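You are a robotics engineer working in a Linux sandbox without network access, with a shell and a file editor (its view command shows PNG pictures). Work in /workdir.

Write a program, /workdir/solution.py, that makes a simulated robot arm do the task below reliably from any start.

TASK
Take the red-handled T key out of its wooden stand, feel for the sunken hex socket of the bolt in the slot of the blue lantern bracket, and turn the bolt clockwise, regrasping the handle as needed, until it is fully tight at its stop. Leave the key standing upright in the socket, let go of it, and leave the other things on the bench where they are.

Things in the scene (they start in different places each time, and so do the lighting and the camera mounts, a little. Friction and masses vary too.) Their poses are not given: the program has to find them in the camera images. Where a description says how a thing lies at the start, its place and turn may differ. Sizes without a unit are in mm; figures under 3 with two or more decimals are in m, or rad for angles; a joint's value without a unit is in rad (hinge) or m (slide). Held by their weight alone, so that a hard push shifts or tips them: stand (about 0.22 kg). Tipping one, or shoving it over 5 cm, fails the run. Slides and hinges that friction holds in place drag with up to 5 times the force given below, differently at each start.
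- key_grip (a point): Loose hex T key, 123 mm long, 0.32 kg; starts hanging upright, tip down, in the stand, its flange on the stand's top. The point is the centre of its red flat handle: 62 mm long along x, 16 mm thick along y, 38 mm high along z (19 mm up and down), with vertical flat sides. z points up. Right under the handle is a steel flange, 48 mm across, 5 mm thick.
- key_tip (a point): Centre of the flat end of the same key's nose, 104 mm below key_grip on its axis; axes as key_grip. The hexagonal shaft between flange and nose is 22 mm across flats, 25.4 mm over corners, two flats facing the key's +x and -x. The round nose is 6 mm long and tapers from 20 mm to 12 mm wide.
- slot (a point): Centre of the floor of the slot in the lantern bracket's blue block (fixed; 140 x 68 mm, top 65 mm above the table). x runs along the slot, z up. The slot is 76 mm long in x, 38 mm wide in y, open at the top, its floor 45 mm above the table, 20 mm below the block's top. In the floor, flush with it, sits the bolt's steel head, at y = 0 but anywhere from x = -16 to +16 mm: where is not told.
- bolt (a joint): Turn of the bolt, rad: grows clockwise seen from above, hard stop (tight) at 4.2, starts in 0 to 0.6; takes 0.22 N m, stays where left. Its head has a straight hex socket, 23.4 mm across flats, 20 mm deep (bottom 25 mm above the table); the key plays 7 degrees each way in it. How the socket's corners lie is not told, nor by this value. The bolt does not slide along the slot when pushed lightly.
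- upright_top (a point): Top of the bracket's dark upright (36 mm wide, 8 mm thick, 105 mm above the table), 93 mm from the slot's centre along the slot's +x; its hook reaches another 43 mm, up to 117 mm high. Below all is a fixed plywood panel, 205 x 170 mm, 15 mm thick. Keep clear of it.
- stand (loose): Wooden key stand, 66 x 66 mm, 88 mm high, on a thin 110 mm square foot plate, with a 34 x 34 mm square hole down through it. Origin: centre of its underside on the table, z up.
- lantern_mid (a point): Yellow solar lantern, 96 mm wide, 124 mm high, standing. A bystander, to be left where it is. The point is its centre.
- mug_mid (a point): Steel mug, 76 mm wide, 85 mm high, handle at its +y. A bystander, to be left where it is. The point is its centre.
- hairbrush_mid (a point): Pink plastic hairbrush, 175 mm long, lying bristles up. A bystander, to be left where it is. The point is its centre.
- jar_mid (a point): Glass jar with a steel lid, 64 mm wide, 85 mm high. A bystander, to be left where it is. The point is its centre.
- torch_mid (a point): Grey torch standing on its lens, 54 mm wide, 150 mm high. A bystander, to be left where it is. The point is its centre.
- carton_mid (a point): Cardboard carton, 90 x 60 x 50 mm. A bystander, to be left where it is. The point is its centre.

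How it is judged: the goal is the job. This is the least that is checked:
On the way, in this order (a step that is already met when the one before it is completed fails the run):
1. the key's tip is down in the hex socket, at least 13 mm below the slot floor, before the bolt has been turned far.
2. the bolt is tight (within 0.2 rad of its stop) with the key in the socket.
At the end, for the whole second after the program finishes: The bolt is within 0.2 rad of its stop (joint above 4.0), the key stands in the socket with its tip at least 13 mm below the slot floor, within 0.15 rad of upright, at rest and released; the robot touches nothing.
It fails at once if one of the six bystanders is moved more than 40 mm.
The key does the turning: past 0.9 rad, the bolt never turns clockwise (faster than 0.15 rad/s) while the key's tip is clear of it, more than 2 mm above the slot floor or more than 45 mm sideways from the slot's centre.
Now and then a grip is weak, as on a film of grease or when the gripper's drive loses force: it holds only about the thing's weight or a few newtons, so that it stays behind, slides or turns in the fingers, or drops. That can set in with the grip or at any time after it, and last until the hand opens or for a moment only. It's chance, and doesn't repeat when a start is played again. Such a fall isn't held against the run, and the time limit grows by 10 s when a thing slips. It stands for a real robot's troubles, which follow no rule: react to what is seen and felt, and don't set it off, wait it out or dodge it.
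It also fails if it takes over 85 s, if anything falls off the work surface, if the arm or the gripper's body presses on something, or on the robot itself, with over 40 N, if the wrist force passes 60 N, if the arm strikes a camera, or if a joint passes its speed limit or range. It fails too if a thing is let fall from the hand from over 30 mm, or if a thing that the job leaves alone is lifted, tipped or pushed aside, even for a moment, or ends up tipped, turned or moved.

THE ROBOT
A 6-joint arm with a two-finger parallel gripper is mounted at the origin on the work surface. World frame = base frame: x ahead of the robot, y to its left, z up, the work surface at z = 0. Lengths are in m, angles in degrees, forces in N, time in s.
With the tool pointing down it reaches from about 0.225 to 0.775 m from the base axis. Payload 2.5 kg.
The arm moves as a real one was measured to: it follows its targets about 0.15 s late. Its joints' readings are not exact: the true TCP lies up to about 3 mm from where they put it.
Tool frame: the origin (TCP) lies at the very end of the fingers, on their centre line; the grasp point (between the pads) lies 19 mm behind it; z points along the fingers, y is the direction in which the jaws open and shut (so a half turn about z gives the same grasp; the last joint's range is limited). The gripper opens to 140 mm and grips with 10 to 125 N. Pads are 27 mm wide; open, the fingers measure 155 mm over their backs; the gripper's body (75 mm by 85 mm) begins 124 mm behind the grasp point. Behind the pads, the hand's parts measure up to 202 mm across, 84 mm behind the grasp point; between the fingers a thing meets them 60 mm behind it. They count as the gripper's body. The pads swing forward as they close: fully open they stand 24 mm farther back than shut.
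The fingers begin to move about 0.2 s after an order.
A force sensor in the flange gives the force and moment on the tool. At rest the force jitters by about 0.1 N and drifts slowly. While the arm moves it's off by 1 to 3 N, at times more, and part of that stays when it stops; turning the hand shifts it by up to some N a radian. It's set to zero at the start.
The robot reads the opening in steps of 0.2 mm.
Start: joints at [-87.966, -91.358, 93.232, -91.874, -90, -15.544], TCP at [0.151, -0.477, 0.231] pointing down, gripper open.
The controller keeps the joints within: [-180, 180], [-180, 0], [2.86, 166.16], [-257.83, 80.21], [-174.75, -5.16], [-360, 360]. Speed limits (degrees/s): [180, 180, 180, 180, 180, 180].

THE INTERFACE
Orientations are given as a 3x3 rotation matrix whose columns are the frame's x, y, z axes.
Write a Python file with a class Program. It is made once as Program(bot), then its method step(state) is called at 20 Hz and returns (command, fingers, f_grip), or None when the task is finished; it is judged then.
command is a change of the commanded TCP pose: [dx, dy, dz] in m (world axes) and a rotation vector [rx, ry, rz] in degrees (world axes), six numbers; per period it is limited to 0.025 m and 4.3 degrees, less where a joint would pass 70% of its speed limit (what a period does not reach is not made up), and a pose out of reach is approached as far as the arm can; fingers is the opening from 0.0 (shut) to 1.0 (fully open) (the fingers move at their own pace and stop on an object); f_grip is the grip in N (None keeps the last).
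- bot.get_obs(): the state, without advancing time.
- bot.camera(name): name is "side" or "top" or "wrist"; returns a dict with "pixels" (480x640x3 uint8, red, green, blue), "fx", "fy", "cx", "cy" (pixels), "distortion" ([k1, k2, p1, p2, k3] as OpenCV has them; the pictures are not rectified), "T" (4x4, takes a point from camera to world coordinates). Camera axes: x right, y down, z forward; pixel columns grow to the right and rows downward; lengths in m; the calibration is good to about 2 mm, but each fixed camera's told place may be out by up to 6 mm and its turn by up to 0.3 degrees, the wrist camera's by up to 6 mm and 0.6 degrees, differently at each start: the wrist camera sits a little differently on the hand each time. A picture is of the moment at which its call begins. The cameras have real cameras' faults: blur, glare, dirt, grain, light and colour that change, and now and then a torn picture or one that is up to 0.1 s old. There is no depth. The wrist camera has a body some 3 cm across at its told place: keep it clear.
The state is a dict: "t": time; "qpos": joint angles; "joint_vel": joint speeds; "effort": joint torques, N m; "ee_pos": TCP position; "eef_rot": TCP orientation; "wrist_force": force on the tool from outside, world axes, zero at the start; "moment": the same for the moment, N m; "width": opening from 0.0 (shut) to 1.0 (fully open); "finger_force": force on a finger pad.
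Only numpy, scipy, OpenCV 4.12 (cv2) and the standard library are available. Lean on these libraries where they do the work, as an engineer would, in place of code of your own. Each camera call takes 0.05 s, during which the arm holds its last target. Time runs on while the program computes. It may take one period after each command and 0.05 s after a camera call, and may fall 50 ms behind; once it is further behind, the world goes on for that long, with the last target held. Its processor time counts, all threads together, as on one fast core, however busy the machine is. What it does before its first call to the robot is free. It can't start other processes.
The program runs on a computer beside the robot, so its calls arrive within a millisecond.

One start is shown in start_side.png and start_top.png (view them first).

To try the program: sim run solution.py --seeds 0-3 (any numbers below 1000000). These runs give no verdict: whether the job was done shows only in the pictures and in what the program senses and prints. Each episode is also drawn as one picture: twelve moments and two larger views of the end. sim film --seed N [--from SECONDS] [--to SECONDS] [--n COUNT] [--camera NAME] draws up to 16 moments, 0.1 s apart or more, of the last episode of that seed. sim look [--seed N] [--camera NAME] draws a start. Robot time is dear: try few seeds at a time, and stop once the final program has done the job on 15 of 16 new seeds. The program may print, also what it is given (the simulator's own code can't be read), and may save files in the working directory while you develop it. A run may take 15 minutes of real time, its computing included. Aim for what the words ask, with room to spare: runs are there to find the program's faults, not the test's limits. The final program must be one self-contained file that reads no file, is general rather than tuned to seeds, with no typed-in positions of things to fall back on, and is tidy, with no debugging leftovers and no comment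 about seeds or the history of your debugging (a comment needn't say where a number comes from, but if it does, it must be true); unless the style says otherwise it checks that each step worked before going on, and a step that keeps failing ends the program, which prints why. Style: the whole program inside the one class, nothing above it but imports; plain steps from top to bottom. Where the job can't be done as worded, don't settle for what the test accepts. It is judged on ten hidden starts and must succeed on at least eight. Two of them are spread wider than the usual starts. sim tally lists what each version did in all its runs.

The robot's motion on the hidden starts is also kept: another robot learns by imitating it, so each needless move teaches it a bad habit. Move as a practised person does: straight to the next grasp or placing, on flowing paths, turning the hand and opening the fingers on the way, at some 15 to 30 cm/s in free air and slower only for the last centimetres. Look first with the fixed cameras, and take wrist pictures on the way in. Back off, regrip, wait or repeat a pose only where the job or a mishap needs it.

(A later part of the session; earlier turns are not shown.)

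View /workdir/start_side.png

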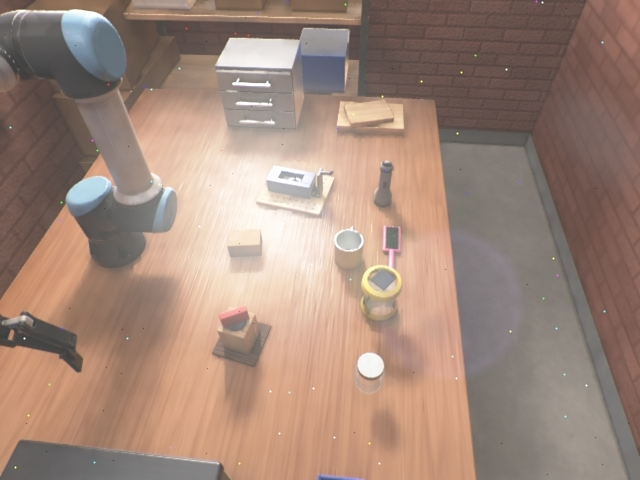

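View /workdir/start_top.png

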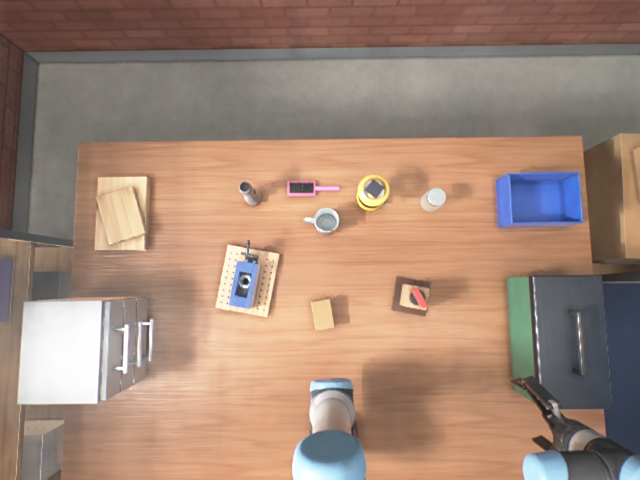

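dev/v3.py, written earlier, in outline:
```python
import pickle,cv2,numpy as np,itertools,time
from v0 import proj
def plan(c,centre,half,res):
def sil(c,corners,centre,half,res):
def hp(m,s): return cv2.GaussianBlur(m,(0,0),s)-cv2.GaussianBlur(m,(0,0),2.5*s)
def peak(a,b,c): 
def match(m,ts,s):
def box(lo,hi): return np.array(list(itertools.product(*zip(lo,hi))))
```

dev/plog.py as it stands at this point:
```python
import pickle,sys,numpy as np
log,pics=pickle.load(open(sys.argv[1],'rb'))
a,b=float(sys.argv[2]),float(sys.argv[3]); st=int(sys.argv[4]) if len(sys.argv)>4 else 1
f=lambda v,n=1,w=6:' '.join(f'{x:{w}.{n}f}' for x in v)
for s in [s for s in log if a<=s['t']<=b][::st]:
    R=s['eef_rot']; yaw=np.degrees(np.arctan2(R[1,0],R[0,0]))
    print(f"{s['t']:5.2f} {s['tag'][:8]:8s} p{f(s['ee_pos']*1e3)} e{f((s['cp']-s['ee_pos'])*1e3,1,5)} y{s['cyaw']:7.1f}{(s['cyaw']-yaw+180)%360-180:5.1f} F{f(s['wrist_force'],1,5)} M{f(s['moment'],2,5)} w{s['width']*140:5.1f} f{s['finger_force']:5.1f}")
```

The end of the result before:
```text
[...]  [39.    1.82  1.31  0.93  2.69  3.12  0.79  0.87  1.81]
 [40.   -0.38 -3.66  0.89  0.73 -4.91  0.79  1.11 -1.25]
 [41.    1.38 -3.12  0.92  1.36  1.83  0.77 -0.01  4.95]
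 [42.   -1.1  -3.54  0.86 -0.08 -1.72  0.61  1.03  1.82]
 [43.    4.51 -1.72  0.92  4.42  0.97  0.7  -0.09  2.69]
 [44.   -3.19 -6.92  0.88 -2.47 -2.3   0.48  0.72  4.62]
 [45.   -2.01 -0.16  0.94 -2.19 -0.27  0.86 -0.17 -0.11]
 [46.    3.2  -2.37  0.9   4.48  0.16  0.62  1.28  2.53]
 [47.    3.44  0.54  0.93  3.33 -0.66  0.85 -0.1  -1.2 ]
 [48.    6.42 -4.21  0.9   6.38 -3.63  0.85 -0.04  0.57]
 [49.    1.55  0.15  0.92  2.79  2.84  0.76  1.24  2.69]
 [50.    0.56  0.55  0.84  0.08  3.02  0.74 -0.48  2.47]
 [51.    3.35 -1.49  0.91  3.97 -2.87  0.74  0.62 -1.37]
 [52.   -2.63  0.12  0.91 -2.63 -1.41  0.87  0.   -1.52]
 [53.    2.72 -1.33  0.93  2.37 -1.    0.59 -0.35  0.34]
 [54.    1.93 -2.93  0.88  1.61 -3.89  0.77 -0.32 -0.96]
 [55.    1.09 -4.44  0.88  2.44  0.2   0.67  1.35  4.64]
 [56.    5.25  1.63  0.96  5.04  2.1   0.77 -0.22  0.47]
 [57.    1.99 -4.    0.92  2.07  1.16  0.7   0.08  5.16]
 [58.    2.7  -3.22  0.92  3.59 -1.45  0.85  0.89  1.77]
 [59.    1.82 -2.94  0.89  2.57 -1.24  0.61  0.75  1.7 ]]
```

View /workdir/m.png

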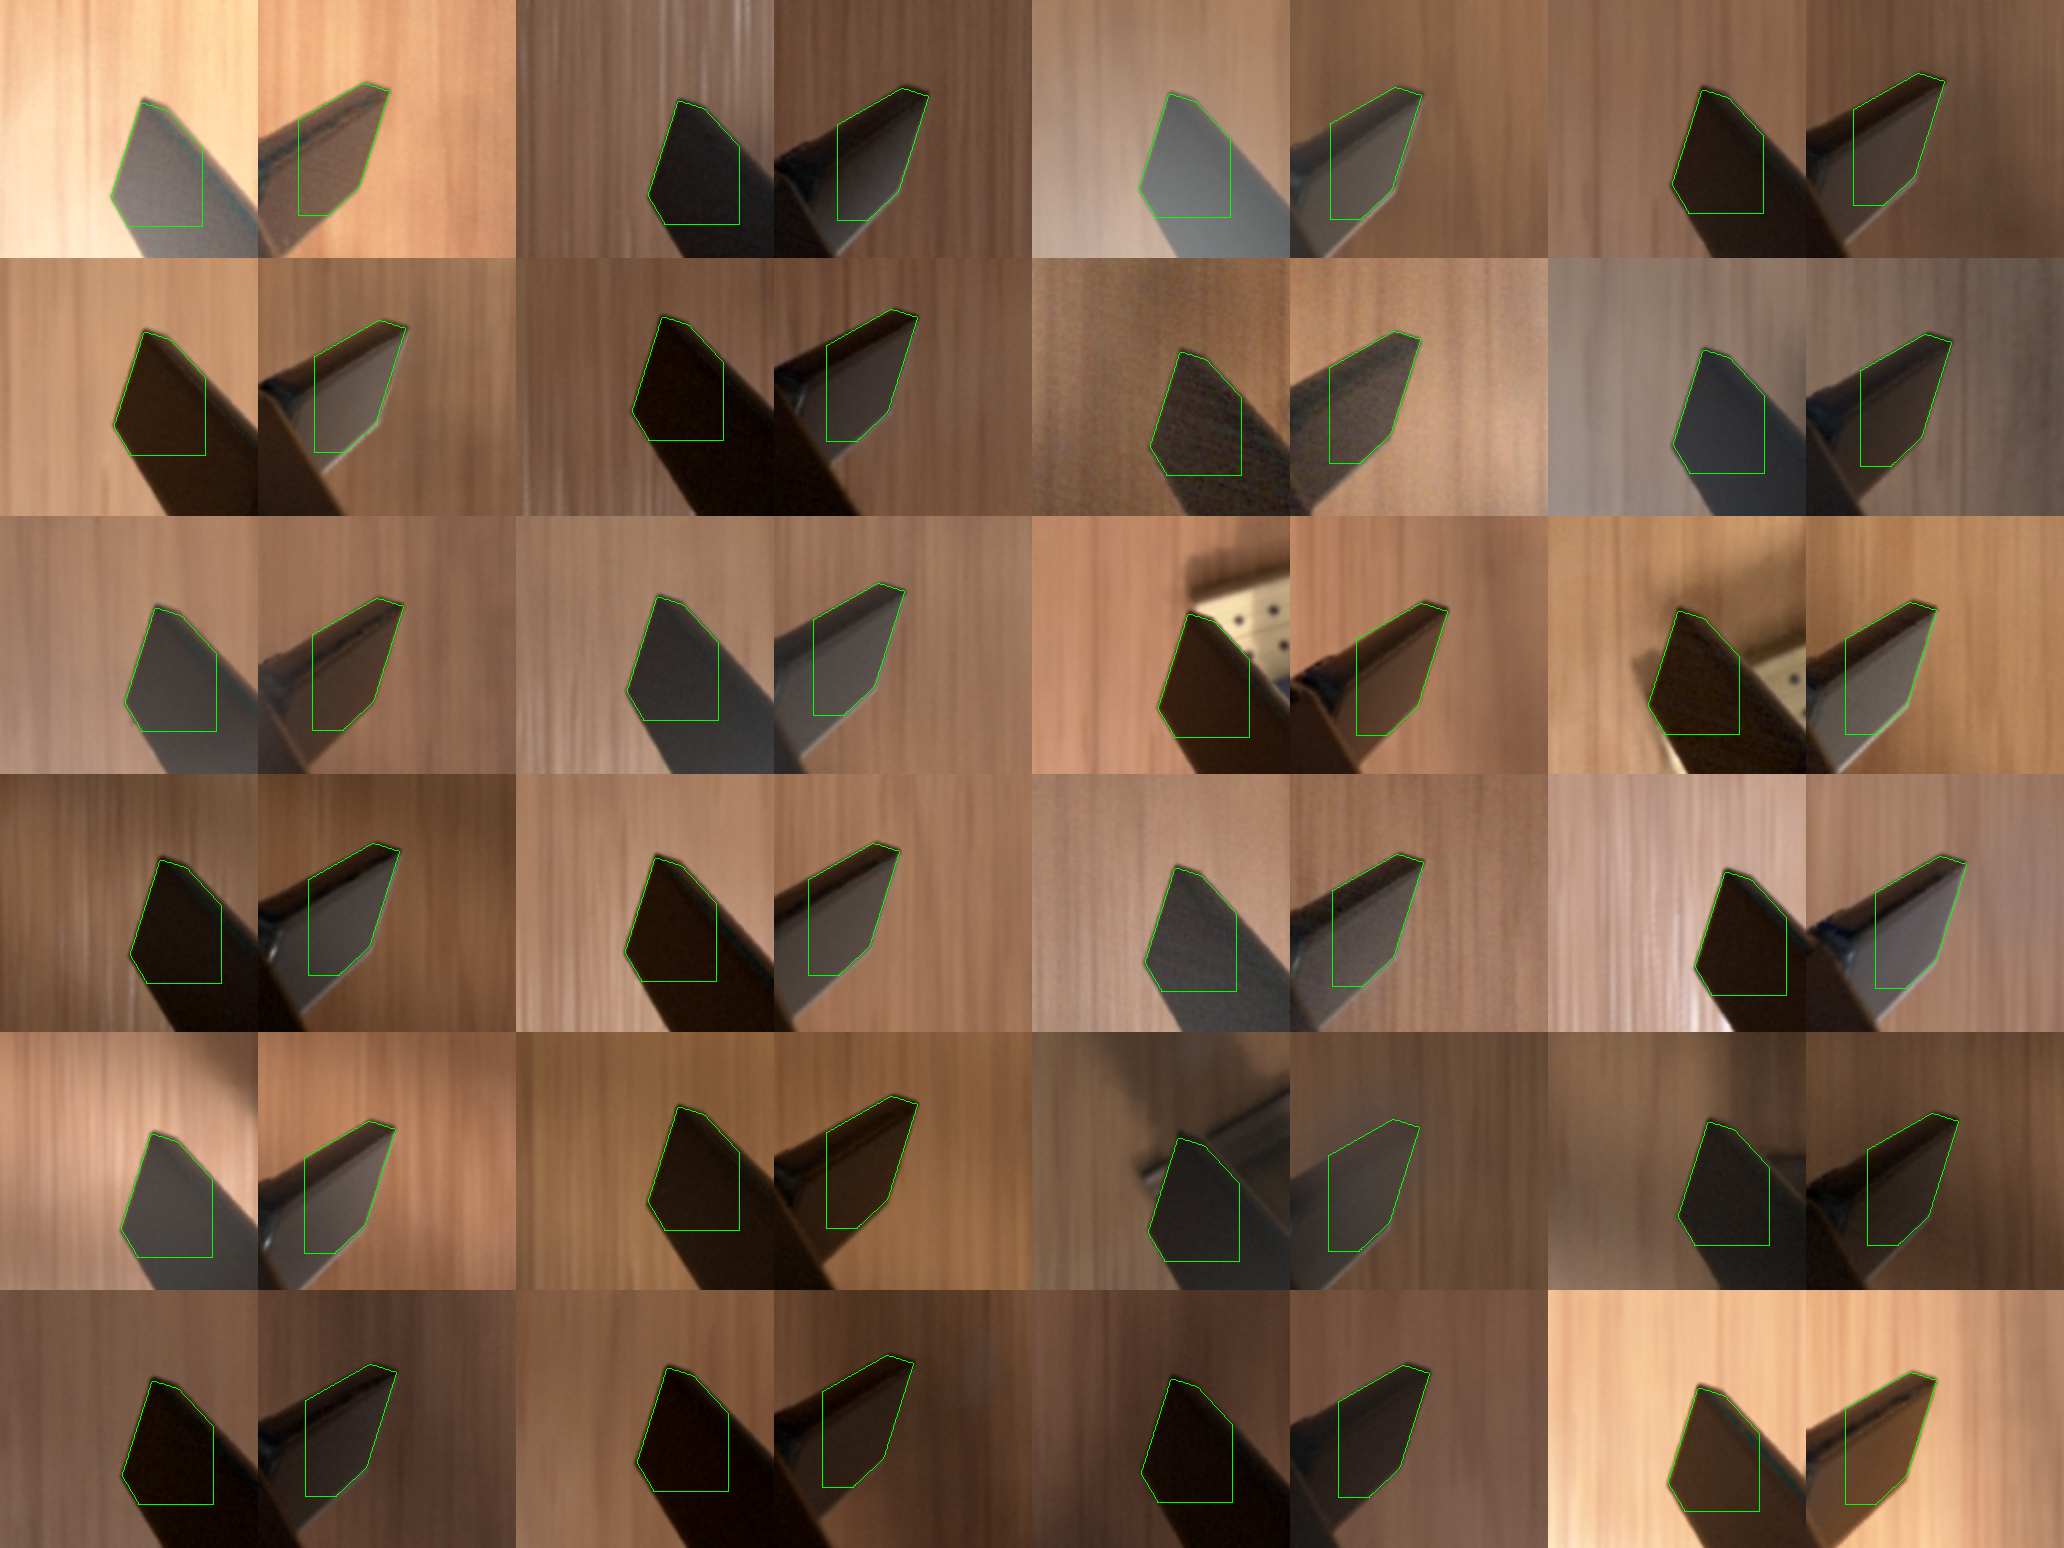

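```bash
cd /workdir; cat > dev/v4.py <<'E'
from v3 import *
def rot(a):
    a=np.radians(a); return np.array([[np.cos(a),-np.sin(a),0],[np.sin(a),np.cos(a),0],[0,0,1]])
def calib(c,s):
    r=pads(c,s,TH=.006,G=.071)/1000; eye=s['eef_rot'].T@(c['T'][:3,3]-s['ee_pos']); h=-.024-eye[2]
    k=(r[4]-r[1])/.142
    return np.r_[-eye[:2]*k-(r[:2]+r[3:5])/2,k*h]
def redness(f):
    R,G,B=f[...,0],f[...,1],f[...,2]
    return np.maximum((R-G)-1.3*np.maximum(G-B,0)-2*np.maximum(B-G,0),0)
def handle(c,centre,yaw):
    P=plan(c,centre,.062,.001); m=redness(P)/(P[...,0]+30); m=np.minimum(m,.6*np.percentile(m,97))
    A=yaw+np.arange(-12,13,3)
    ts=[sil(c,centre+box([-.031,-.008,-.038],[.031,.008,0])@rot(a).T,centre,.046,.001) for a in A]
    d,k,q=match(m,ts,1.2)
    return np.r_[centre[:2]*1e3+d,A[0]+3*k,q]
def hexes(af=.0354):
    g=np.arange(-30,31)*.00075; X,Y=np.meshgrid(g,g); ts=[]
    for a in range(0,60,5):
        r=np.max([X*np.cos(b)+Y*np.sin(b) for b in np.radians(a+np.arange(0,360,60))],0)
        ts.append((np.clip((r-.0117)/.00075+.5,0,1)-.6*np.clip((r-af/2)/.00075+.5,0,1)).astype(np.float32))
    return ts
H=hexes()
def hexa(c,centre,H=H):
    P=plan(c,centre,.051,.00075)
    d,k,q=match(np.log(P[...,0]+20),H,1.5)
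    return np.r_[centre[:2]*1e3+d*.75,5*k,q]
if __name__=='__main__':
  np.set_printoptions(precision=2,suppress=True,linewidth=150)
  for s in (1,2,11,18,37):
    log,pics=pickle.load(open(f'data/e{s}.pkl','rb')); k,b=pics[0]['found']
    d=calib(pics[2],pics[2]['s']); print('seed',s,d*1e3,np.array(k[1:])*[1e3,1e3,1],np.array(b[1:])*[1e3,1e3,1])
    for c in pics[3:]:
        if c['name']!='wrist': continue
        c['T'][:3,3]+=c['s']['eef_rot']@d
    for c in [c for c in pics if c['tag']=='reach'][-10:]:
        t=time.time(); r=handle(c,np.array([k[1],k[2],.131]),k[3]); print('  key',(c['s']['ee_pos']-[k[1],k[2],0])*1e3,r,round(time.time()-t,3))
    for c in [c for c in pics if c['tag']=='carry'][-13:]:
        t=time.time(); r=hexa(c,np.array([b[1],b[2],.045])); print('  hex',c['s']['eef_rot'].T@([b[1],b[2],.045]-c['s']['ee_pos'])*1e3,r,round(time.time()-t,3))
    print([round(hexa(c,np.array([b[1],b[2],.045]),hexes(af))[3],2) for af in (.032,.033,.034,.035,.036,.037,.038)])
E
python dev/v4.py
```

```text
seed 1 [2.4  4.54 0.64] [ 546. -241.   -9.] [408.  98.  21.]
  key [-78.02 -47.29 230.4 ] [ 548.8  -245.69   -8.13    0.7 ] 0.023
  key [-44.66 -27.06 222.31] [ 548.12 -244.95   -8.79    0.6 ] 0.01
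  key [-22.68 -13.75 211.37] [ 547.23 -245.31   -9.06    0.71] 0.011
  key [ -9.88  -6.   198.18] [ 547.34 -245.29  -10.38    0.74] 0.011
  key [ -3.46  -2.18 183.83] [ 548.86 -245.72  -11.05    0.71] 0.011
  key [ -0.88  -0.62 169.53] [ 547.08 -245.4   -10.27    0.74] 0.011
  key [ -0.12  -0.13 156.86] [ 547.53 -245.84  -10.6     0.77] 0.01
  key [ -0.02  -0.01 147.45] [ 547.71 -245.78  -10.73    0.76] 0.009
  key [ -0.01   0.01 142.11] [ 547.81 -245.8   -10.96    0.74] 0.011
  key [ -0.01   0.01 102.09] [ 547.85 -245.83  -11.35    0.7 ] 0.012
  hex [  19.2  -225.44  190.23] [405.82 105.47   5.22   0.39] 0.009
  hex [  47.27 -192.84  188.96] [414.6  100.97  55.62   0.43] 0.007
  hex [  67.83 -157.94  186.82] [416.18  99.56  56.21   0.5 ] 0.007
  hex [  80.32 -123.04  183.8 ] [417.13  98.92  55.41   0.53] 0.007
  hex [ 85.07 -90.48 179.95] [414.16  99.81  39.29   0.33] 0.006
  hex [ 83.34 -62.05 175.39] [412.39 102.54  48.23   0.46] 0.005
  hex [ 76.87 -38.93 170.3 ] [416.82  98.65  53.72   0.62] 0.005
  hex [ 67.65 -21.59 164.92] [417.02  98.62  52.58   0.66] 0.007
  hex [ 57.53  -9.63 159.53] [415.62 101.95  54.93   0.69] 0.008
  hex [ 47.95  -2.77 154.46] [417.38  98.36  54.91   0.65] 0.009
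  hex [ 40.08  -0.62 150.04] [417.38  98.22  54.33   0.68] 0.008
  hex [ 34.44   0.05 146.65] [417.48  98.11  53.85   0.64] 0.007
  hex [ 30.03   0.25 143.81] [417.37  97.99  54.84   0.6 ] 0.007
[np.float64(0.54), np.float64(0.56), np.float64(0.57), np.float64(0.59), np.float64(0.61), np.float64(0.64), np.float64(0.67)]
seed 2 [ 4.01 -1.09 -1.3 ] [498. 176. -63.] [ 561. -157.  -18.]
  key [-140.5  -267.58  234.98] [492.55 177.46 -65.65   0.17] 0.013
  key [-106.17 -203.    231.42] [508.37 179.67 -66.96   0.11] 0.012
  key [ -71.9  -138.52  224.55] [482.   179.62 -73.62   0.14] 0.012
  key [-37.98 -74.66 211.79] [490.02 174.79 -66.21   0.37] 0.011
  key [ -8.7  -18.26 187.98] [496.8  182.1  -61.04   0.66] 0.009
  key [ -1.29  -2.55 169.71] [492.18 176.22 -61.75   0.79] 0.011
  key [ -0.14  -0.35 156.86] [492.3  176.48 -61.79   0.78] 0.013
  key [ -0.02  -0.03 147.46] [492.3  176.16 -62.16   0.76] 0.012
  key [ -0.02  -0.   142.11] [492.21 176.72 -61.92   0.74] 0.011
  key [ -0.02   0.   102.09] [492.78 175.94 -62.18   0.77] 0.011
  hex [211.12  49.21 189.74] [ 557.48 -163.76   12.13    0.53] 0.006
  hex [187.52  40.25 188.51] [ 558.14 -163.64   18.55    0.68] 0.007
  hex [164.41  31.81 186.41] [ 558.51 -163.06   16.28    0.67] 0.008
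  hex [142.33  24.16 183.37] [ 558.54 -162.21   17.95    0.68] 0.007
  hex [121.67  17.54 179.63] [ 558.78 -161.5    18.36    0.67] 0.007
  hex [102.78  12.04 175.13] [ 559.01 -160.72   15.74    0.65] 0.007
  hex [ 85.91   7.72 170.04] [ 559.28 -160.48   18.86    0.63] 0.007
  hex [ 71.17   4.57 164.68] [ 559.79 -162.1    16.73    0.59] 0.007
  hex [ 58.65   2.44 159.29] [ 559.57 -159.69   15.72    0.61] 0.007
  hex [ 48.38   1.1  154.22] [ 559.64 -159.46   17.18    0.57] 0.005
  hex [ 40.43   0.29 149.84] [ 559.66 -159.24   18.15    0.55] 0.005
  hex [ 34.8   -0.08 146.4 ] [ 560.42 -160.11   11.9     0.59] 0.006
  hex [ 30.33  -0.18 143.61] [ 559.58 -158.76   14.56    0.55] 0.008
[np.float64(0.53), np.float64(0.53), np.float64(0.53), np.float64(0.54), np.float64(0.56), np.float64(0.57), np.float64(0.59)]
seed 11 [ 4.76 -2.04 -2.63] [438. 305. -30.] [ 402. -265.  -24.]
  key [-132.02 -364.83  235.23] [425.78 308.3  -35.46   0.09] 0.011
  key [-106.85 -296.24  232.62] [434.85 293.56 -37.82   0.2 ] 0.01
  key [ -81.69 -227.62  227.69] [438.05 302.89 -20.69   0.3 ] 0.01
  key [ -56.63 -159.12  219.11] [437.99 304.79 -22.66   0.41] 0.011
  key [-31.86 -91.4  204.67] [441.08 316.08 -27.04   0.46] 0.011
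  key [ -8.92 -28.04 179.85] [439.86 307.97 -29.55   0.58] 0.009
  key [ -0.95  -2.68 157.52] [439.72 308.76 -28.48   0.62] 0.011
  key [ -0.09  -0.21 147.49] [439.75 308.77 -28.5    0.64] 0.013
  key [ -0.02  -0.01 142.11] [439.56 308.52 -28.96   0.65] 0.012
  key [ -0.03   0.   102.08] [440.2  308.99 -29.06   0.61] 0.012
  hex [222.67 245.78 190.06] [ 390.81 -268.36   44.18    0.31] 0.007
  hex [205.62 196.44 188.78] [ 391.73 -269.37   53.68    0.46] 0.006
  hex [185.39 151.1  186.66] [ 392.83 -267.18   50.37    0.49] 0.006
  hex [163.03 111.19 183.57] [ 394.31 -263.25   52.83    0.49] 0.007
  hex [139.94  77.89 179.76] [ 395.   -262.15   49.91    0.5 ] 0.007
  hex [117.52  51.5  175.22] [ 393.8  -268.56   48.96    0.59] 0.007
  hex [ 96.66  31.63 170.16] [ 395.77 -261.09   49.58    0.59] 0.007
  hex [ 78.19  17.55 164.78] [ 396.   -260.71   48.65    0.63] 0.007
  hex [ 62.63   8.27 159.4 ] [ 396.14 -260.5    49.7     0.65] 0.007
  hex [ 50.26   2.98 154.31] [ 396.41 -260.36   48.67    0.65] 0.007
  hex [ 41.09   0.89 149.91] [ 396.47 -260.09   48.34    0.64] 0.007
  hex [ 34.96   0.13 146.51] [ 396.63 -260.19   48.21    0.66] 0.006
  hex [ 30.34  -0.1  143.69] [ 396.56 -259.97   48.88    0.65] 0.006
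[np.float64(0.56), np.float64(0.57), np.float64(0.6), np.float64(0.63), np.float64(0.67), np.float64(0.72), np.float64(0.75)]
seed 18 [ 3.44 -0.42  3.7 ] [ 363. -307.    6.] [579. 188. -18.]
  key [-41.7  -33.71 230.24] [ 363.65 -310.44    3.32    0.58] 0.011
  key [-23.92 -19.37 222.21] [ 364.83 -310.17    0.68    0.54] 0.01
  key [-12.15  -9.9  211.33] [ 365.1  -309.03    4.14    0.73] 0.009
  key [ -5.27  -4.39 198.2 ] [ 363.9  -309.98    2.8     0.73] 0.011
  key [ -1.84  -1.63 183.82] [ 362.83 -310.03    2.73    0.84] 0.011
  key [ -0.45  -0.49 169.51] [ 362.96 -310.16    2.85    0.86] 0.01
  key [ -0.06  -0.12 156.86] [ 363.04 -310.22    3.03    0.86] 0.01
  key [ -0.01  -0.01 147.47] [ 363.71 -310.28    3.03    0.82] 0.01
  key [ -0.01   0.01 142.06] [ 363.39 -310.35    3.05    0.82] 0.009
  key [ -0.01   0.01 102.09] [ 363.38 -310.38    2.78    0.78] 0.009
  hex [ 229.11 -221.36  189.91] [554.19 209.38  30.96   0.26] 0.007
  hex [ 210.72 -175.83  188.7 ] [590.41 191.48  19.59   0.42] 0.007
  hex [ 189.2  -134.27  186.63] [590.19 189.58  12.26   0.56] 0.006
  hex [165.7  -98.05 183.64] [589.6  189.23   8.48   0.6 ] 0.006
  hex [141.81 -68.1  179.78] [589.41 188.2    9.5    0.63] 0.006
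  hex [118.71 -44.56 175.24] [589.22 188.03   4.56   0.54] 0.006
  hex [ 97.32 -27.   170.15] [588.82 186.67   3.77   0.59] 0.006
  hex [ 78.48 -14.64 164.75] [588.7  186.37   6.48   0.59] 0.006
  hex [ 62.72  -6.57 159.35] [588.47 186.29   7.54   0.58] 0.005
  hex [ 50.26  -2.06 154.25] [588.66 185.92  -0.89   0.57] 0.005
  hex [ 41.04  -0.46 149.83] [588.4  185.78   6.08   0.58] 0.005
  hex [ 34.9    0.09 146.44] [588.31 185.74   4.55   0.57] 0.006
  hex [ 30.27   0.25 143.61] [587.91 185.57   4.8    0.57] 0.008
[np.float64(0.52), np.float64(0.53), np.float64(0.54), np.float64(0.56), np.float64(0.58), np.float64(0.6), np.float64(0.61)]
seed 37 [ 0.93  1.79 -4.5 ] [ 612. -190.  -33.] [528. 104.   9.]
  key [-108.26  -68.72  232.12] [ 616.48 -184.24  -38.17    0.51] 0.013
  key [-54.22 -34.51 222.62] [ 606.84 -190.74  -31.36    0.55] 0.012
  key [-26.63 -16.84 211.41] [ 606.12 -189.27  -31.81    0.71] 0.01
  key [-11.54  -7.31 198.21] [ 606.47 -188.63  -32.13    0.74] 0.011
  key [ -4.06  -2.62 183.82] [ 606.63 -189.03  -32.5     0.76] 0.011
  key [ -1.04  -0.73 169.53] [ 606.79 -188.9   -32.57    0.76] 0.011
  key [ -0.16  -0.16 156.86] [ 605.86 -188.31  -32.53    0.75] 0.011
  key [ -0.02  -0.02 147.46] [ 606.84 -188.86  -32.47    0.75] 0.011
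  key [ -0.02   0.   142.11] [ 606.9  -188.84  -32.69    0.76] 0.009
  key [ -0.01   0.   102.08] [ 606.33 -188.    -32.7     0.75] 0.012
  hex [ -21.09 -196.47  190.04] [511.51 105.    57.44   0.47] 0.008
  hex [  13.3  -175.15  188.79] [511.49 104.74  17.78   0.54] 0.007
  hex [  40.39 -148.92  186.67] [511.13 104.8   15.42   0.58] 0.007
  hex [  59.21 -120.23  183.68] [512.07 105.14  12.57   0.53] 0.007
  hex [ 69.91 -91.51 179.85] [511.1  104.99  16.64   0.58] 0.007
  hex [ 73.45 -64.81 175.31] [511.21 104.87  14.51   0.57] 0.007
  hex [ 71.25 -41.64 170.22] [511.62 104.94  15.54   0.55] 0.007
  hex [ 65.05 -22.89 164.85] [511.66 104.74  15.14   0.55] 0.005
  hex [ 56.46  -9.88 159.46] [511.59 104.63  14.23   0.54] 0.007
  hex [ 47.54  -2.52 154.38] [511.83 104.28  12.95   0.53] 0.007
  hex [ 39.95  -0.46 149.96] [512.19 105.48  12.59   0.52] 0.007
  hex [ 34.44   0.13 146.56] [512.01 103.76  11.78   0.51] 0.007
  hex [ 30.06   0.28 143.73] [511.77 103.64  13.02   0.54] 0.007
[np.float64(0.49), np.float64(0.5), np.float64(0.51), np.float64(0.53), np.float64(0.56), np.float64(0.58), np.float64(0.6)]
```

```bash
cd /workdir; cat > dev/v5.py <<'E'
from v4 import *
def hexes(ai,af,w):
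    g=np.arange(-32,33)*.00075; X,Y=np.meshgrid(g,g); ts=[]
    for a in range(0,60,5):
        r=np.max([X*np.cos(b)+Y*np.sin(b) for b in np.radians(a+np.arange(0,360,60))],0)
        ts.append((np.clip((r-ai/2)/.00075+.5,0,1)-w*np.clip((r-af/2)/.00075+.5,0,1)).astype(np.float32))
    return ts
np.set_printoptions(precision=2,suppress=True,linewidth=150)
D=[]
for s in (1,2,11,18,37):
    log,pics=pickle.load(open(f'data/e{s}.pkl','rb')); k,b=pics[0]['found']; d=calib(pics[2],pics[2]['s'])
    cs=[c for c in pics if c['tag']=='carry'][-9:]
    for c in cs: c['T'][:3,3]+=c['s']['eef_rot']@d
    D.append((cs,np.array([b[1],b[2],.045])))
for ai in (.0224,.0234,.0244):
  for af in (.037,.038,.039,.040):
    for w in (.6,1):
      H=hexes(ai,af,w); r=np.array([[hexa(c,b,H) for c in cs] for cs,b in D]); a=r[...,2]; a=(a-a[:,-1:]+30)%60-30+a[:,-1:]
      print(ai,af,w,r[...,3].mean(1),np.median(a,1),np.median(abs(a-np.median(a,1)[:,None]),1))
im=[]
for cs,b in D:
    r=hexa(cs[-1],b); P=plan(cs[-1],np.r_[r[:2]/1e3,.045],.03,.00015); P=cv2.normalize(P,None,0,255,32); im.append(P[...,::-1])
cv2.imwrite('m.png',np.hstack(im))
E
python dev/v5.py
```

View /workdir/m.png

```text
0.0224 0.037 0.6 [0.65 0.65 0.73 0.62 0.63] [54.39 15.87 48.74  5.73 13.32] [0.47 0.83 0.4  1.84 0.79]
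0.0224 0.037 1 [0.61 0.6  0.69 0.58 0.59] [54.41 16.21 48.5  65.49 12.73] [0.93 0.9  0.45 1.84 0.82]
0.0224 0.038 0.6 [0.67 0.67 0.77 0.64 0.65] [54.3  14.88 48.59  5.97 13.42] [0.4  1.   0.33 1.45 0.7 ]
0.0224 0.038 1 [0.63 0.62 0.73 0.6  0.61] [54.3  14.91 48.38  6.2  12.94] [0.44 1.08 0.36 1.58 0.66]
0.0224 0.039 0.6 [0.68 0.67 0.79 0.64 0.66] [54.01 14.38 48.64  6.47 13.57] [0.65 1.16 0.24 0.98 0.61]
0.0224 0.039 1 [0.64 0.62 0.75 0.61 0.62] [54.13 14.37 48.64  6.71 13.17] [0.5  1.1  0.23 1.13 0.59]
0.0224 0.04 0.6 [0.68 0.67 0.79 0.64 0.66] [53.57 14.03 48.93  6.8  13.7 ] [0.76 0.54 0.26 0.69 0.54]
0.0224 0.04 1 [0.64 0.61 0.75 0.6  0.62] [53.59 13.84 48.91  6.45 13.32] [0.85 0.58 0.35 0.74 0.41]
0.0234 0.037 0.6 [0.62 0.63 0.67 0.6  0.57] [54.34 15.99 48.63  5.91 14.27] [0.48 0.88 0.36 1.34 1.35]
0.0234 0.037 1 [0.58 0.59 0.64 0.57 0.55] [54.71 16.29 48.43  5.99 13.71] [0.63 0.92 0.46 1.85 1.23]
0.0234 0.038 0.6 [0.64 0.64 0.71 0.62 0.6 ] [54.41 15.53 48.49  7.08 14.33] [0.29 0.81 0.35 1.2  1.19]
0.0234 0.038 1 [0.6  0.6  0.69 0.59 0.57] [54.48 15.44 48.32  6.71 13.84] [0.32 0.72 0.38 1.17 1.14]
0.0234 0.039 0.6 [0.65 0.65 0.73 0.63 0.61] [53.95 14.94 48.46  7.35 14.13] [0.69 0.77 0.28 0.55 1.01]
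0.0234 0.039 1 [0.62 0.6  0.71 0.6  0.58] [54.1  14.41 48.48  7.06 13.7 ] [0.55 1.2  0.27 0.81 0.88]
0.0234 0.04 0.6 [0.65 0.65 0.74 0.63 0.61] [53.53 14.35 48.77  7.28 14.06] [0.84 0.76 0.21 0.73 0.71]
0.0234 0.04 1 [0.61 0.6  0.71 0.59 0.58] [53.57 13.97 48.84  6.66 13.67] [0.87 0.92 0.36 1.12 0.67]
0.0244 0.037 0.6 [0.56 0.59 0.6  0.57 0.51] [53.83 15.   48.55  6.62 14.42] [0.9  1.64 0.38 1.5  1.29]
0.0244 0.037 1 [0.53 0.56 0.58 0.54 0.5 ] [54.38 14.76 48.41  7.14 13.87] [1.06 1.2  0.32 1.69 1.29]
0.0244 0.038 0.6 [0.58 0.6  0.63 0.59 0.53] [53.85 14.77 48.46  7.05 14.34] [0.9  1.37 0.35 1.07 1.05]
0.0244 0.038 1 [0.56 0.57 0.63 0.56 0.52] [54.57 14.73 48.35  7.53 13.82] [0.28 1.25 0.24 0.98 0.97]
0.0244 0.039 0.6 [0.59 0.61 0.66 0.6  0.54] [53.81 14.74 48.52  7.38 14.33] [0.77 1.41 0.22 0.86 0.88]
0.0244 0.039 1 [0.57 0.57 0.65 0.57 0.53] [54.02 14.57 48.45  7.25 13.68] [0.57 1.57 0.17 0.76 0.81]
0.0244 0.04 0.6 [0.6  0.6  0.67 0.6  0.54] [53.43 14.67 48.77  7.37 14.38] [0.4  0.81 0.26 0.8  0.83]
0.0244 0.04 1 [0.57 0.56 0.66 0.57 0.53] [53.48 14.51 48.79  7.47 13.35] [0.66 0.8  0.35 0.65 0.52]
[ WARN:0@6.647] global loadsave.cpp:1063 imwrite_ Unsupported depth image for selected encoder is fallbacked to CV_8U.
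```

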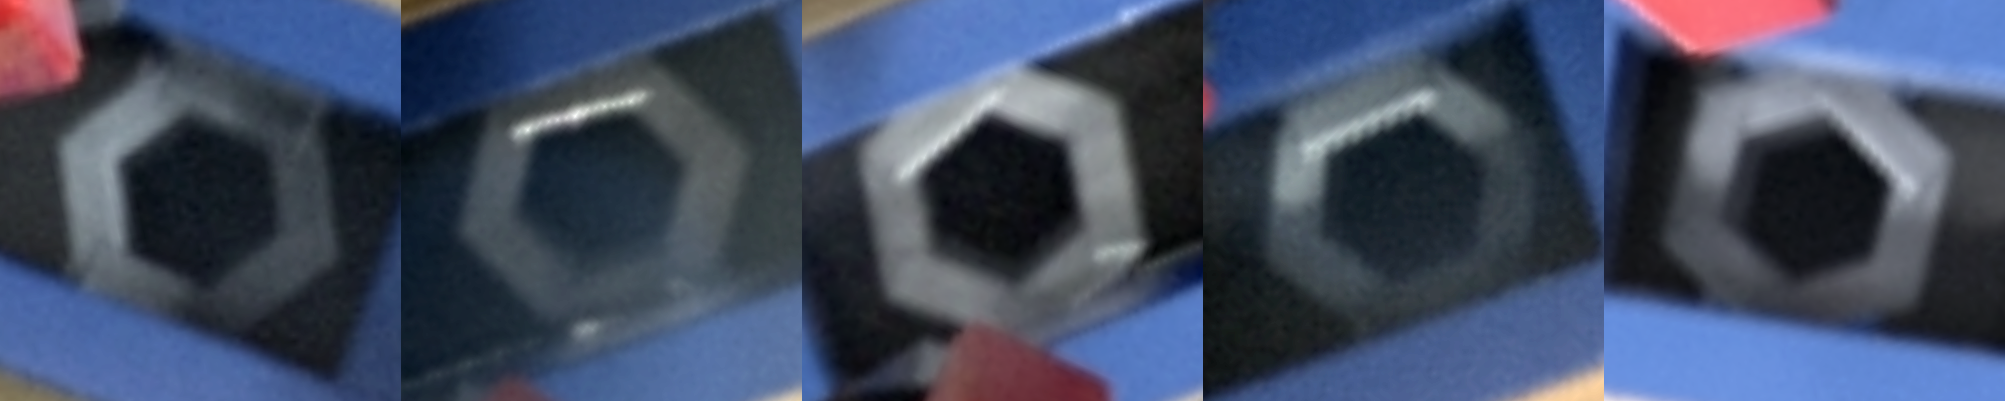

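```bash
cd /workdir; cat > solution.py <<'E'
import itertools

import cv2
import numpy as np


class Program:
    """Takes the T key from its stand, seats it in the bolt, turns the bolt tight and lets go.

    A pose is (x, y, z, yaw) of the downward-pointing hand, in m and degrees.
    The steps are generators: every bare `yield` lets one control period pass.
    """

    PERIOD = 0.05
    STROKE = 0.140          # full opening of the fingers
    OPENING = 0.050         # opening with which the handle is approached and left
    GRIP = 80.0
    HANDLE = np.array([0.062, 0.016, 0.038])
    KEY_LENGTH = 0.123
    HANDLE_TOP = 0.131      # height of the handle's top while the key hangs in the stand
    HOLD = 0.032            # how far the fingertips reach down the handle
    REACH = KEY_LENGTH - HOLD   # from the fingertips down to the key's tip
    STAND_TOP = 0.088
    BLOCK_TOP = 0.065
    FLOOR = 0.045
    SOCKET_DEPTH = 0.020
    LEVER = 0.36            # from the force sensor to the key's tip

    def __init__(self, bot):
        cv2.setNumThreads(1)
        self.bot = bot
        self.rings = [self.ring_template(angle) for angle in range(0, 60, 5)]
        self.mount_error = np.zeros(3)
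        self.opening = self.STROKE
        self.looked = 0.0
        self.sent = None
        self.script = self.job()

    def step(self, state):
        self.state = state
        if self.sent is None:
            rot = state["eef_rot"]
            self.sent = np.r_[state["ee_pos"], np.degrees(np.arctan2(rot[1, 0], rot[0, 0]))]
            self.target = self.sent.copy()
        try:
            next(self.script)
        except StopIteration:
            return None
        except RuntimeError as why:
            print(f"Giving up: {why}.")
            return None
        change = self.target - self.sent
        change[:3] *= 0.024 / max(0.024, np.linalg.norm(change[:3]))
        change[3] = np.clip(change[3], -4.2, 4.2)
        self.sent += change
        return [*change[:3], 0.0, 0.0, change[3]], self.opening / self.STROKE, self.GRIP

    # ------------------------------------------------------------------ the job

    def job(self):
        self.survey()
        yield from self.reach_for_key()
        yield from self.grip()
        yield from self.carry()
        yield from self.insert()
        yield from self.tighten()
        yield from self.let_go()

    def survey(self):
        views = [(self.picture("top"), 0.7), (self.picture("side"), 0.3)]
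        self.calibrate_wrist_camera()
        self.key, seen = self.find_bar(views, self.redness, self.HANDLE_TOP - 0.007, (0.062, 0.018))
        if seen < 8:
            raise RuntimeError("the key's red handle is not to be seen")
        self.slot, seen = self.find_bar(views, self.blueness, self.BLOCK_TOP - 0.003, (0.140, 0.068), (0.076, 0.038))
        if seen < 15:
            raise RuntimeError("the bracket's blue block is not to be seen")
        self.key[2], self.slot[2] = self.HANDLE_TOP, self.FLOOR

    def reach_for_key(self):
        start = self.target.copy()
        grasp = self.key[:3] - [0, 0, self.HOLD]
        yaw = min(self.key[3] + np.array([-180, 0, 180]),
                  key=lambda y: abs(y - start[3]) + 1.1 * abs(self.carry_yaw(self.key, y) - y))
        above = np.r_[grasp[:2], 0.215]
        middle = (start[:3] + above) / 2
        middle[:2] *= max(1.0, 0.33 / np.linalg.norm(middle[:2]))
        self.opening = self.OPENING
        sights = []
        for left in self.glide([middle, above, grasp], yaw, [0.3, 0.075], turned_by=0.10):
            yield
            if 0.015 < left < 0.13 and self.picture_due():
                pose, score = self.see_handle(self.picture("wrist"), self.key)
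                if score > 0.5:
                    sights.append(pose)
                    self.nudge = np.median(sights[-3:], axis=0) - self.key
        if not sights:
            raise RuntimeError("the wrist camera does not find the handle")
        self.key += self.nudge

    def grip(self):
        self.opening = 0.0
        for _ in range(24):
            yield
            if self.state["finger_force"] > 0.8 * self.GRIP:
                return
        raise RuntimeError("no grip")

    def carry(self):
        start = self.target.copy()
        yaw = self.carry_yaw(start, start[3])
        way = self.slot[:2] - start[:2]
        lead = way / np.linalg.norm(way) + 2 * self.turn(yaw)[:2, 0]
        lead *= 0.11 / np.linalg.norm(lead)
        path = [np.r_[start[:2], 0.155], np.r_[self.slot[:2] - lead, 0.145],
                np.r_[self.slot[:2], 0.122], np.r_[self.slot[:2], self.FLOOR + 0.006]]
        sights = []
        self.socket = np.r_[self.slot[:3], yaw]
        for left in self.glide(np.array(path) + [0, 0, self.REACH], yaw, [0.055, 0.1, 0.04],
                               turned_from=0.07, turned_by=0.16, end_speed=0.015, braking=0.9):
            yield
            ahead = self.state["eef_rot"].T @ (self.socket[:3] - self.state["ee_pos"])
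            if 0.028 < ahead[0] and np.hypot(*ahead[:2]) < 0.17 and self.picture_due():
                pose, score = self.see_socket(self.picture("wrist"))
                if score > 0.45:
                    pose[3] = self.socket[3] + (pose[3] - self.socket[3] + 30) % 60 - 30
                    sights.append(pose)
                    self.socket = np.median(sights[-5:], axis=0)
                    self.nudge = self.socket - np.r_[self.slot[:3], yaw]

    def insert(self):
        self.tare()
        blocked = 0
        for _ in range(200):
            push = self.load()[2]
            depth = self.FLOOR + self.REACH - self.state["ee_pos"][2]
            self.give_way()
            if push > 3:
                if depth > 0.015:
                    self.target[2] = self.state["ee_pos"][2] + 0.001
                    return
                self.target[2] = self.state["ee_pos"][2] - 0.0003
                blocked += 1
                if blocked > 4:
                    phase = (blocked - 4) * 0.5
                    self.target[:2] += 0.0007 * np.array([np.cos(phase), np.sin(phase)])
                    self.target[3] -= 0.5
            else:
                self.target[2] -= (0.025 if 0.009 < depth < 0.014 else 0.015) * self.PERIOD
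            yield
        raise RuntimeError("the key does not go in")

    def tighten(self):
        start, speed = self.target[3], 0.0
        while True:
            turned = start - self.target[3]
            speed = min(speed + 10, np.clip(25 + 2.5 * (205 - turned), 25, 75))
            self.target[3] -= speed * self.PERIOD
            self.give_way()
            yield
            if self.load()[3] > 1.6:
                break
            if turned > 290:
                raise RuntimeError("no stop")
        self.target[3] = self.hand_yaw() + 2
        for _ in range(4):
            self.give_way()
            yield

    def let_go(self):
        self.opening = self.OPENING
        while self.state["width"] * self.STROKE < 0.03:
            yield
        for _ in self.glide([self.target[:3] + [0, 0, 0.07]], self.target[3], []):
            yield
        for _ in range(3):
            yield

    # ------------------------------------------------------------------ moving and feeling

    def carry_yaw(self, origin, yaw):
        """The yaw nearest to `yaw` at which the wrist camera leads on the way from `origin` to the slot."""
        way = self.slot[:2] - origin[:2]
        heading = np.degrees(np.arctan2(way[1], way[0]))
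        base = np.degrees(np.arctan2(self.slot[1], self.slot[0]) - np.arcsin(0.133 / np.hypot(*self.slot[:2])))
        return max(np.clip(yaw, heading - 35, heading + 35), base - 40)

    def glide(self, points, yaw, radii, turned_from=0.0, turned_by=0.0, end_speed=0.0, braking=1.6):
        """Leads the target along a polyline with rounded corners and yields the length still to go.

        The hand turns to `yaw` between `turned_from` after the start and `turned_by` before the end.
        Meanwhile the caller may set self.nudge, a correction of the pose that is blended in.
        """
        points = np.vstack([self.target[:3], points])
        curve, u = [points[0]], np.linspace(0, 1, 40)[:, None]
        for before, corner, after, radius in zip(points, points[1:], points[2:], radii):
            a, b = (corner + (p - corner) * min(0.49 if inner else 0.98, radius / np.linalg.norm(p - corner))
                    for p, inner in ((before, len(curve) > 1), (after, not np.array_equal(after, points[-1]))))
            curve.extend((1 - u) ** 2 * a + 2 * u * (1 - u) * corner + u ** 2 * b)
        curve = np.vstack([curve, points[-1]])
        arc = np.r_[0, np.cumsum(np.linalg.norm(np.diff(curve, axis=0), axis=1))]
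        s, ds = np.linspace(0, arc[-1], 200, retstep=True)
        share = np.clip((s - turned_from) / max(arc[-1] - turned_by - turned_from, arc[-1] / 4), 0, 1)
        share = (share + share ** 2 * (3 - 2 * share)) / 2
        poses = np.column_stack([np.interp(s, arc, axis) for axis in curve.T]
                                + [self.target[3] + (yaw - self.target[3]) * share])
        speed = np.minimum(0.27, 0.03 + braking * (arc[-1] - s))
        speed = np.minimum(speed, 75 / (np.abs(np.gradient(poses[:, 3], ds)) + 1e-9))
        speed[0], speed[-1] = 0.0, end_speed
        speed = np.sqrt(np.min(speed ** 2 + 2 * 0.6 * np.abs(s[:, None] - s), axis=1))
        times = self.now() + np.r_[0, np.cumsum(2 * ds / (speed[1:] + speed[:-1]))]

        self.nudge, blended, drift = np.zeros(4), np.zeros(4), np.zeros(4)
        limit = np.array([0.002, 0.002, 0.002, 2.2])
        while True:
            t = self.now() + self.PERIOD
            drift += 0.6 * (np.clip(0.35 * (self.nudge - blended), -limit, limit) - drift)
            blended += drift
            self.target = np.array([np.interp(t, times, axis) for axis in poses.T]) + blended
            yield arc[-1] - np.interp(t, times, s)
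            if t >= times[-1] and np.all(np.abs(self.nudge - blended) < limit / 4):
                self.target = poses[-1] + self.nudge
                return

    def now(self):
        return self.bot.get_obs()["t"]

    def hand_yaw(self):
        rot = self.state["eef_rot"]
        yaw = np.degrees(np.arctan2(rot[1, 0], rot[0, 0]))
        return self.sent[3] + (yaw - self.sent[3] + 180) % 360 - 180

    def tare(self):
        self.zero = np.zeros(4)
        self.zero = self.load()

    def load(self):
        """Force on the key's tip and torque about the vertical. The sideways force comes from the moments,
        which drift far less than the force readings do when the hand turns."""
        moment = self.state["moment"]
        return np.array([-moment[1] / self.LEVER, moment[0] / self.LEVER,
                         self.state["wrist_force"][2], moment[2]]) - self.zero

    def give_way(self):
        """Yields to sideways force, so that the socket centres the hand."""
        force = self.load()[:2]
        size = np.linalg.norm(force)
        if size > 0.5:
            self.target[:2] += force / size * min(0.001 * (size - 0.5), 0.012) * self.PERIOD

    # ------------------------------------------------------------------ seeing

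    def picture_due(self):
        return self.now() - self.looked > 0.14

    def picture(self, name):
        state = self.bot.get_obs()
        view = self.bot.camera(name)
        if name == "wrist":
            self.looked = state["t"]
            view["T"] = np.array(view["T"])
            view["T"][:3, 3] += state["eef_rot"] @ self.mount_error
        return view

    def calibrate_wrist_camera(self):
        """Finds the wrist camera's true place on the hand from where it sees the tips of the open pads."""
        rot, tcp = self.state["eef_rot"], self.state["ee_pos"]
        view = self.picture("wrist")
        shifts = []
        for side in (-1, 1):
            tip = tcp + rot @ [0, side * 0.071, -0.024]
            pad = tip + self.box([-0.0125, 0, -0.06], [0.0125, side * 0.006, 0]) @ rot.T
            dark = -np.log(self.plan(view, tip, 0.032, 0.0005)[..., 0] + 20)
            shift, _, score = self.match(dark, [self.silhouette(view, pad, tip, 0.019, 0.0005)], 1.5)
            if score < 0.35:
                return
            shifts.append(rot[:2, :2].T @ shift * 0.0005)
        eye = rot.T @ (view["T"][:3, 3] - tcp) + [0, 0, 0.024]
        growth = np.clip((shifts[1][1] - shifts[0][1]) / 0.142, -0.03, 0.03)
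        self.mount_error = -eye * growth - np.r_[np.mean(shifts, axis=0), 0]

    def find_bar(self, views, colour, height, size, hole=(0, 0)):
        """Pose and contrast of the coloured rectangle at `height` that stands out best within the arm's reach."""
        cell, centre = 0.003, np.array([0.5, 0.0, height])
        heat = sum(weight * colour(cv2.GaussianBlur(self.plan(view, centre, (0.33, 0.51), cell), (0, 0), 0.8))
                   for view, weight in views)
        u, v = self.grid(np.hypot(*size) / 2 + 0.018, cell)
        best = (None, -np.inf)
        for yaw in range(-90, 90, 4):
            along, across = np.abs(np.tensordot(self.turn(yaw)[:2, :2].T, [u, v], 1))
            outer, inner, gap = (np.clip((l / 2 - along) / cell + 0.5, 0, 1) * np.clip((w / 2 - across) / cell + 0.5, 0, 1)
                                 for l, w in (np.add(size, 0.024), size, hole))
            bar, rim = inner - gap, outer - inner + gap
            _, score, _, spot = cv2.minMaxLoc(cv2.filter2D(heat, -1, np.float32(bar / bar.sum() - rim / rim.sum())))
            if score > best[1]:
                place = centre[:2] + (spot - np.array(heat.shape[::-1]) // 2) * cell
                best = (np.r_[place, height, yaw], score)
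        return best

    def see_handle(self, view, guess):
        """Pose of the handle's top near `guess`, and how well its outline fits."""
        patch = self.plan(view, guess[:3], 0.066, 0.001)
        red = self.redness(patch) / (patch[..., 0] + 30)
        red = np.minimum(red, 0.6 * np.percentile(red, 97))
        corners = self.box(self.HANDLE * [-0.5, -0.5, -1], self.HANDLE * [0.5, 0.5, 0])
        outlines = [self.silhouette(view, guess[:3] + corners @ self.turn(guess[3] + turn).T, guess[:3], 0.046, 0.001)
                    for turn in range(-15, 16, 3)]
        shift, index, score = self.match(red, outlines, 1.2)
        return guess + np.r_[shift * 0.001, 0, 3 * index - 15], score

    def see_socket(self, view):
        """Pose of the socket (its yaw is that of a flat's normal), and how well the bolt's head fits."""
        bright = np.log(self.plan(view, self.slot[:3], 0.054, 0.00075)[..., 0] + 20)
        shift, index, score = self.match(bright, self.rings, 1.5)
        return np.r_[self.slot[:2] + shift * 0.00075, self.FLOOR, 5 * index], score

    def ring_template(self, yaw):
        """The bolt's head from above: a bright hexagonal ring round the dark socket."""
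        x, y = self.grid(0.024, 0.00075)
        radius = np.max([x * np.cos(a) + y * np.sin(a) for a in np.radians(yaw + np.arange(0, 360, 60))], axis=0)
        socket, head = (np.clip((radius - flats / 2) / 0.00075 + 0.5, 0, 1) for flats in (0.0228, 0.0394))
        return np.float32(socket - 0.6 * head)

    def plan(self, view, centre, half, cell):
        """The picture redrawn on the horizontal plane through `centre`: columns along x, rows along y."""
        x, y = self.grid(half, cell)
        rays = (np.dstack([x, y, 0 * x]) + centre - view["T"][:3, 3]) @ view["T"][:3, :3]
        x, y = np.float32(rays[..., 0] / rays[..., 2]), np.float32(rays[..., 1] / rays[..., 2])
        k1, k2, p1, p2, k3 = view["distortion"]
        r2 = np.minimum(x * x + y * y, 1.5)
        gain = 1 + r2 * (k1 + r2 * (k2 + r2 * k3))
        column = view["fx"] * (x * gain + 2 * p1 * x * y + p2 * (r2 + 2 * x * x)) + view["cx"]
        row = view["fy"] * (y * gain + 2 * p2 * x * y + p1 * (r2 + 2 * y * y)) + view["cy"]
        return np.float32(cv2.remap(view["pixels"], np.float32(column), np.float32(row), cv2.INTER_LINEAR,
                                    borderMode=cv2.BORDER_REPLICATE))

    @staticmethod
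    def silhouette(view, corners, centre, half, cell):
        """How a convex body would show in plan(view, centre, half, cell)."""
        eye, n = view["T"][:3, 3], round(half / cell)
        rays = corners - eye
        spots = (eye + rays * (centre[2] - eye[2]) / rays[:, 2:] - centre)[:, :2] / cell + n
        fine = np.zeros((8 * n + 4, 8 * n + 4), np.float32)
        cv2.fillConvexPoly(fine, cv2.convexHull(np.int32(np.round((4 * spots + 1.5) * 16))), 1, shift=4)
        return cv2.resize(fine, (2 * n + 1, 2 * n + 1), interpolation=cv2.INTER_AREA)

    @staticmethod
    def match(patch, templates, blur):
        """Matches edges: returns the shift from the patch's centre in cells, the template's index and the score."""
        def edges(image):
            return cv2.GaussianBlur(image, (0, 0), blur) - cv2.GaussianBlur(image, (0, 0), 2.5 * blur)

        def summit(values, i):
            low, top, high = np.take(values, [i - 1, i, i + 1], mode="wrap")
            return i + 0.5 * (high - low) / max(2 * top - low - high, 1e-9)

        patch = edges(patch)
        scores = np.array([cv2.matchTemplate(patch, edges(t), cv2.TM_CCOEFF_NORMED) for t in templates])
        k, row, column = np.unravel_index(scores.argmax(), scores.shape)
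        shift = np.array([summit(scores[k, row], column), summit(scores[k, :, column], row)]) - scores.shape[1] // 2
        return shift, summit(scores.max(axis=(1, 2)), k), scores.max()

    @staticmethod
    def redness(image):
        """High for the handle, low for the orange bench and for pink."""
        r, g, b = cv2.split(image)
        return np.maximum(r - g - 1.3 * np.maximum(g - b, 0) - 2 * np.maximum(b - g, 0), 0)

    @staticmethod
    def blueness(image):
        return image[..., 2] - image[..., 0]

    @staticmethod
    def grid(half, cell):
        nx, ny = np.round(np.broadcast_to(half, 2) / cell)
        return np.meshgrid(np.arange(-nx, nx + 1) * cell, np.arange(-ny, ny + 1) * cell)

    @staticmethod
    def box(low, high):
        return np.array(list(itertools.product(*zip(low, high))))

    @staticmethod
    def turn(yaw):
        return cv2.Rodrigues(np.radians([0.0, 0.0, yaw]))[0]
E
cat > dev/wrap.py <<'E'


import pickle, time
_Base = Program
class Program(_Base):
    def __init__(self, bot):
        super().__init__(bot); self._log=[]; self._pics=[]; self._ev=[]; self._tag=''
    def _names(self):
        g=self.script; n=[]
        while g is not None and hasattr(g,'gi_code'):
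            n.append(g.gi_code.co_name); g=g.gi_yieldfrom
        return n
    def step(self, state):
        r=super().step(state)
        n=self._names(); tag=n[-1] if n else ''
        if tag!=self._tag: self._ev.append(f"{tag}@{state['t']:.1f}")
        self._tag=tag
        self._log.append(dict(state,cp=self.sent[:3].copy(),cyaw=self.sent[3],tag=tag,op=self.opening))
        if r is None or len(self._log)%100==0:
            if r is None:
                for n in ('wrist','side','top'): self.picture(n)
                print(' '.join(self._ev))
            if not hasattr(self,'_name'): self._name=f'/workdir/data/r{time.time_ns()}.pkl'
            self._dump(r is None)
        return r
    def _dump(self,final):
        pickle.dump((self._log,self._pics if final else []),open(self._name,'wb'))
    def picture(self,name):
        s=self.bot.get_obs(); c=super().picture(name); c.update(s=s,tag=self._tag,name=name); self._pics.append(c); return c
    def see_handle(self,view,*a,**k):
        r=super().see_handle(view,*a,**k); view.setdefault('res',[]).append(('handle',r)); return r
    def see_socket(self,view,*a,**k):
        r=super().see_socket(view,*a,**k); view.setdefault('res',[]).append(('socket',r)); return r
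E
cat > dev/go.sh <<'E'
#!/bin/bash
# usage: go.sh seed... ; runs the solution with logging (plus $EXTRA appended)
cd /workdir; cat solution.py dev/wrap.py $EXTRA > dev/run.py
for s in "$@"; do rm -f data/r1*.pkl; sim run dev/run.py --seeds $s | grep -v '^1 run'; mv data/r1*.pkl data/L$s.pkl; done
E
chmod +x dev/go.sh
cat > dev/sights.py <<'E'
import pickle,sys,numpy as np
np.set_printoptions(precision=1,suppress=True,linewidth=150)
log,pics=pickle.load(open(sys.argv[1],'rb'))
for i,c in enumerate(pics):
    for n,r in c.get('res',[]):
        print(i,f"{c['s']['t']:.2f}",n,(c['s']['eef_rot'].T@(r[0][:3]-c['s']['ee_pos']))*1e3,r[0]*[1e3,1e3,1e3,1],round(float(r[1]),2))
E
dev/go.sh 1; python dev/sights.py data/L1.pkl; python dev/plog.py data/L1.pkl 0 30 2
```

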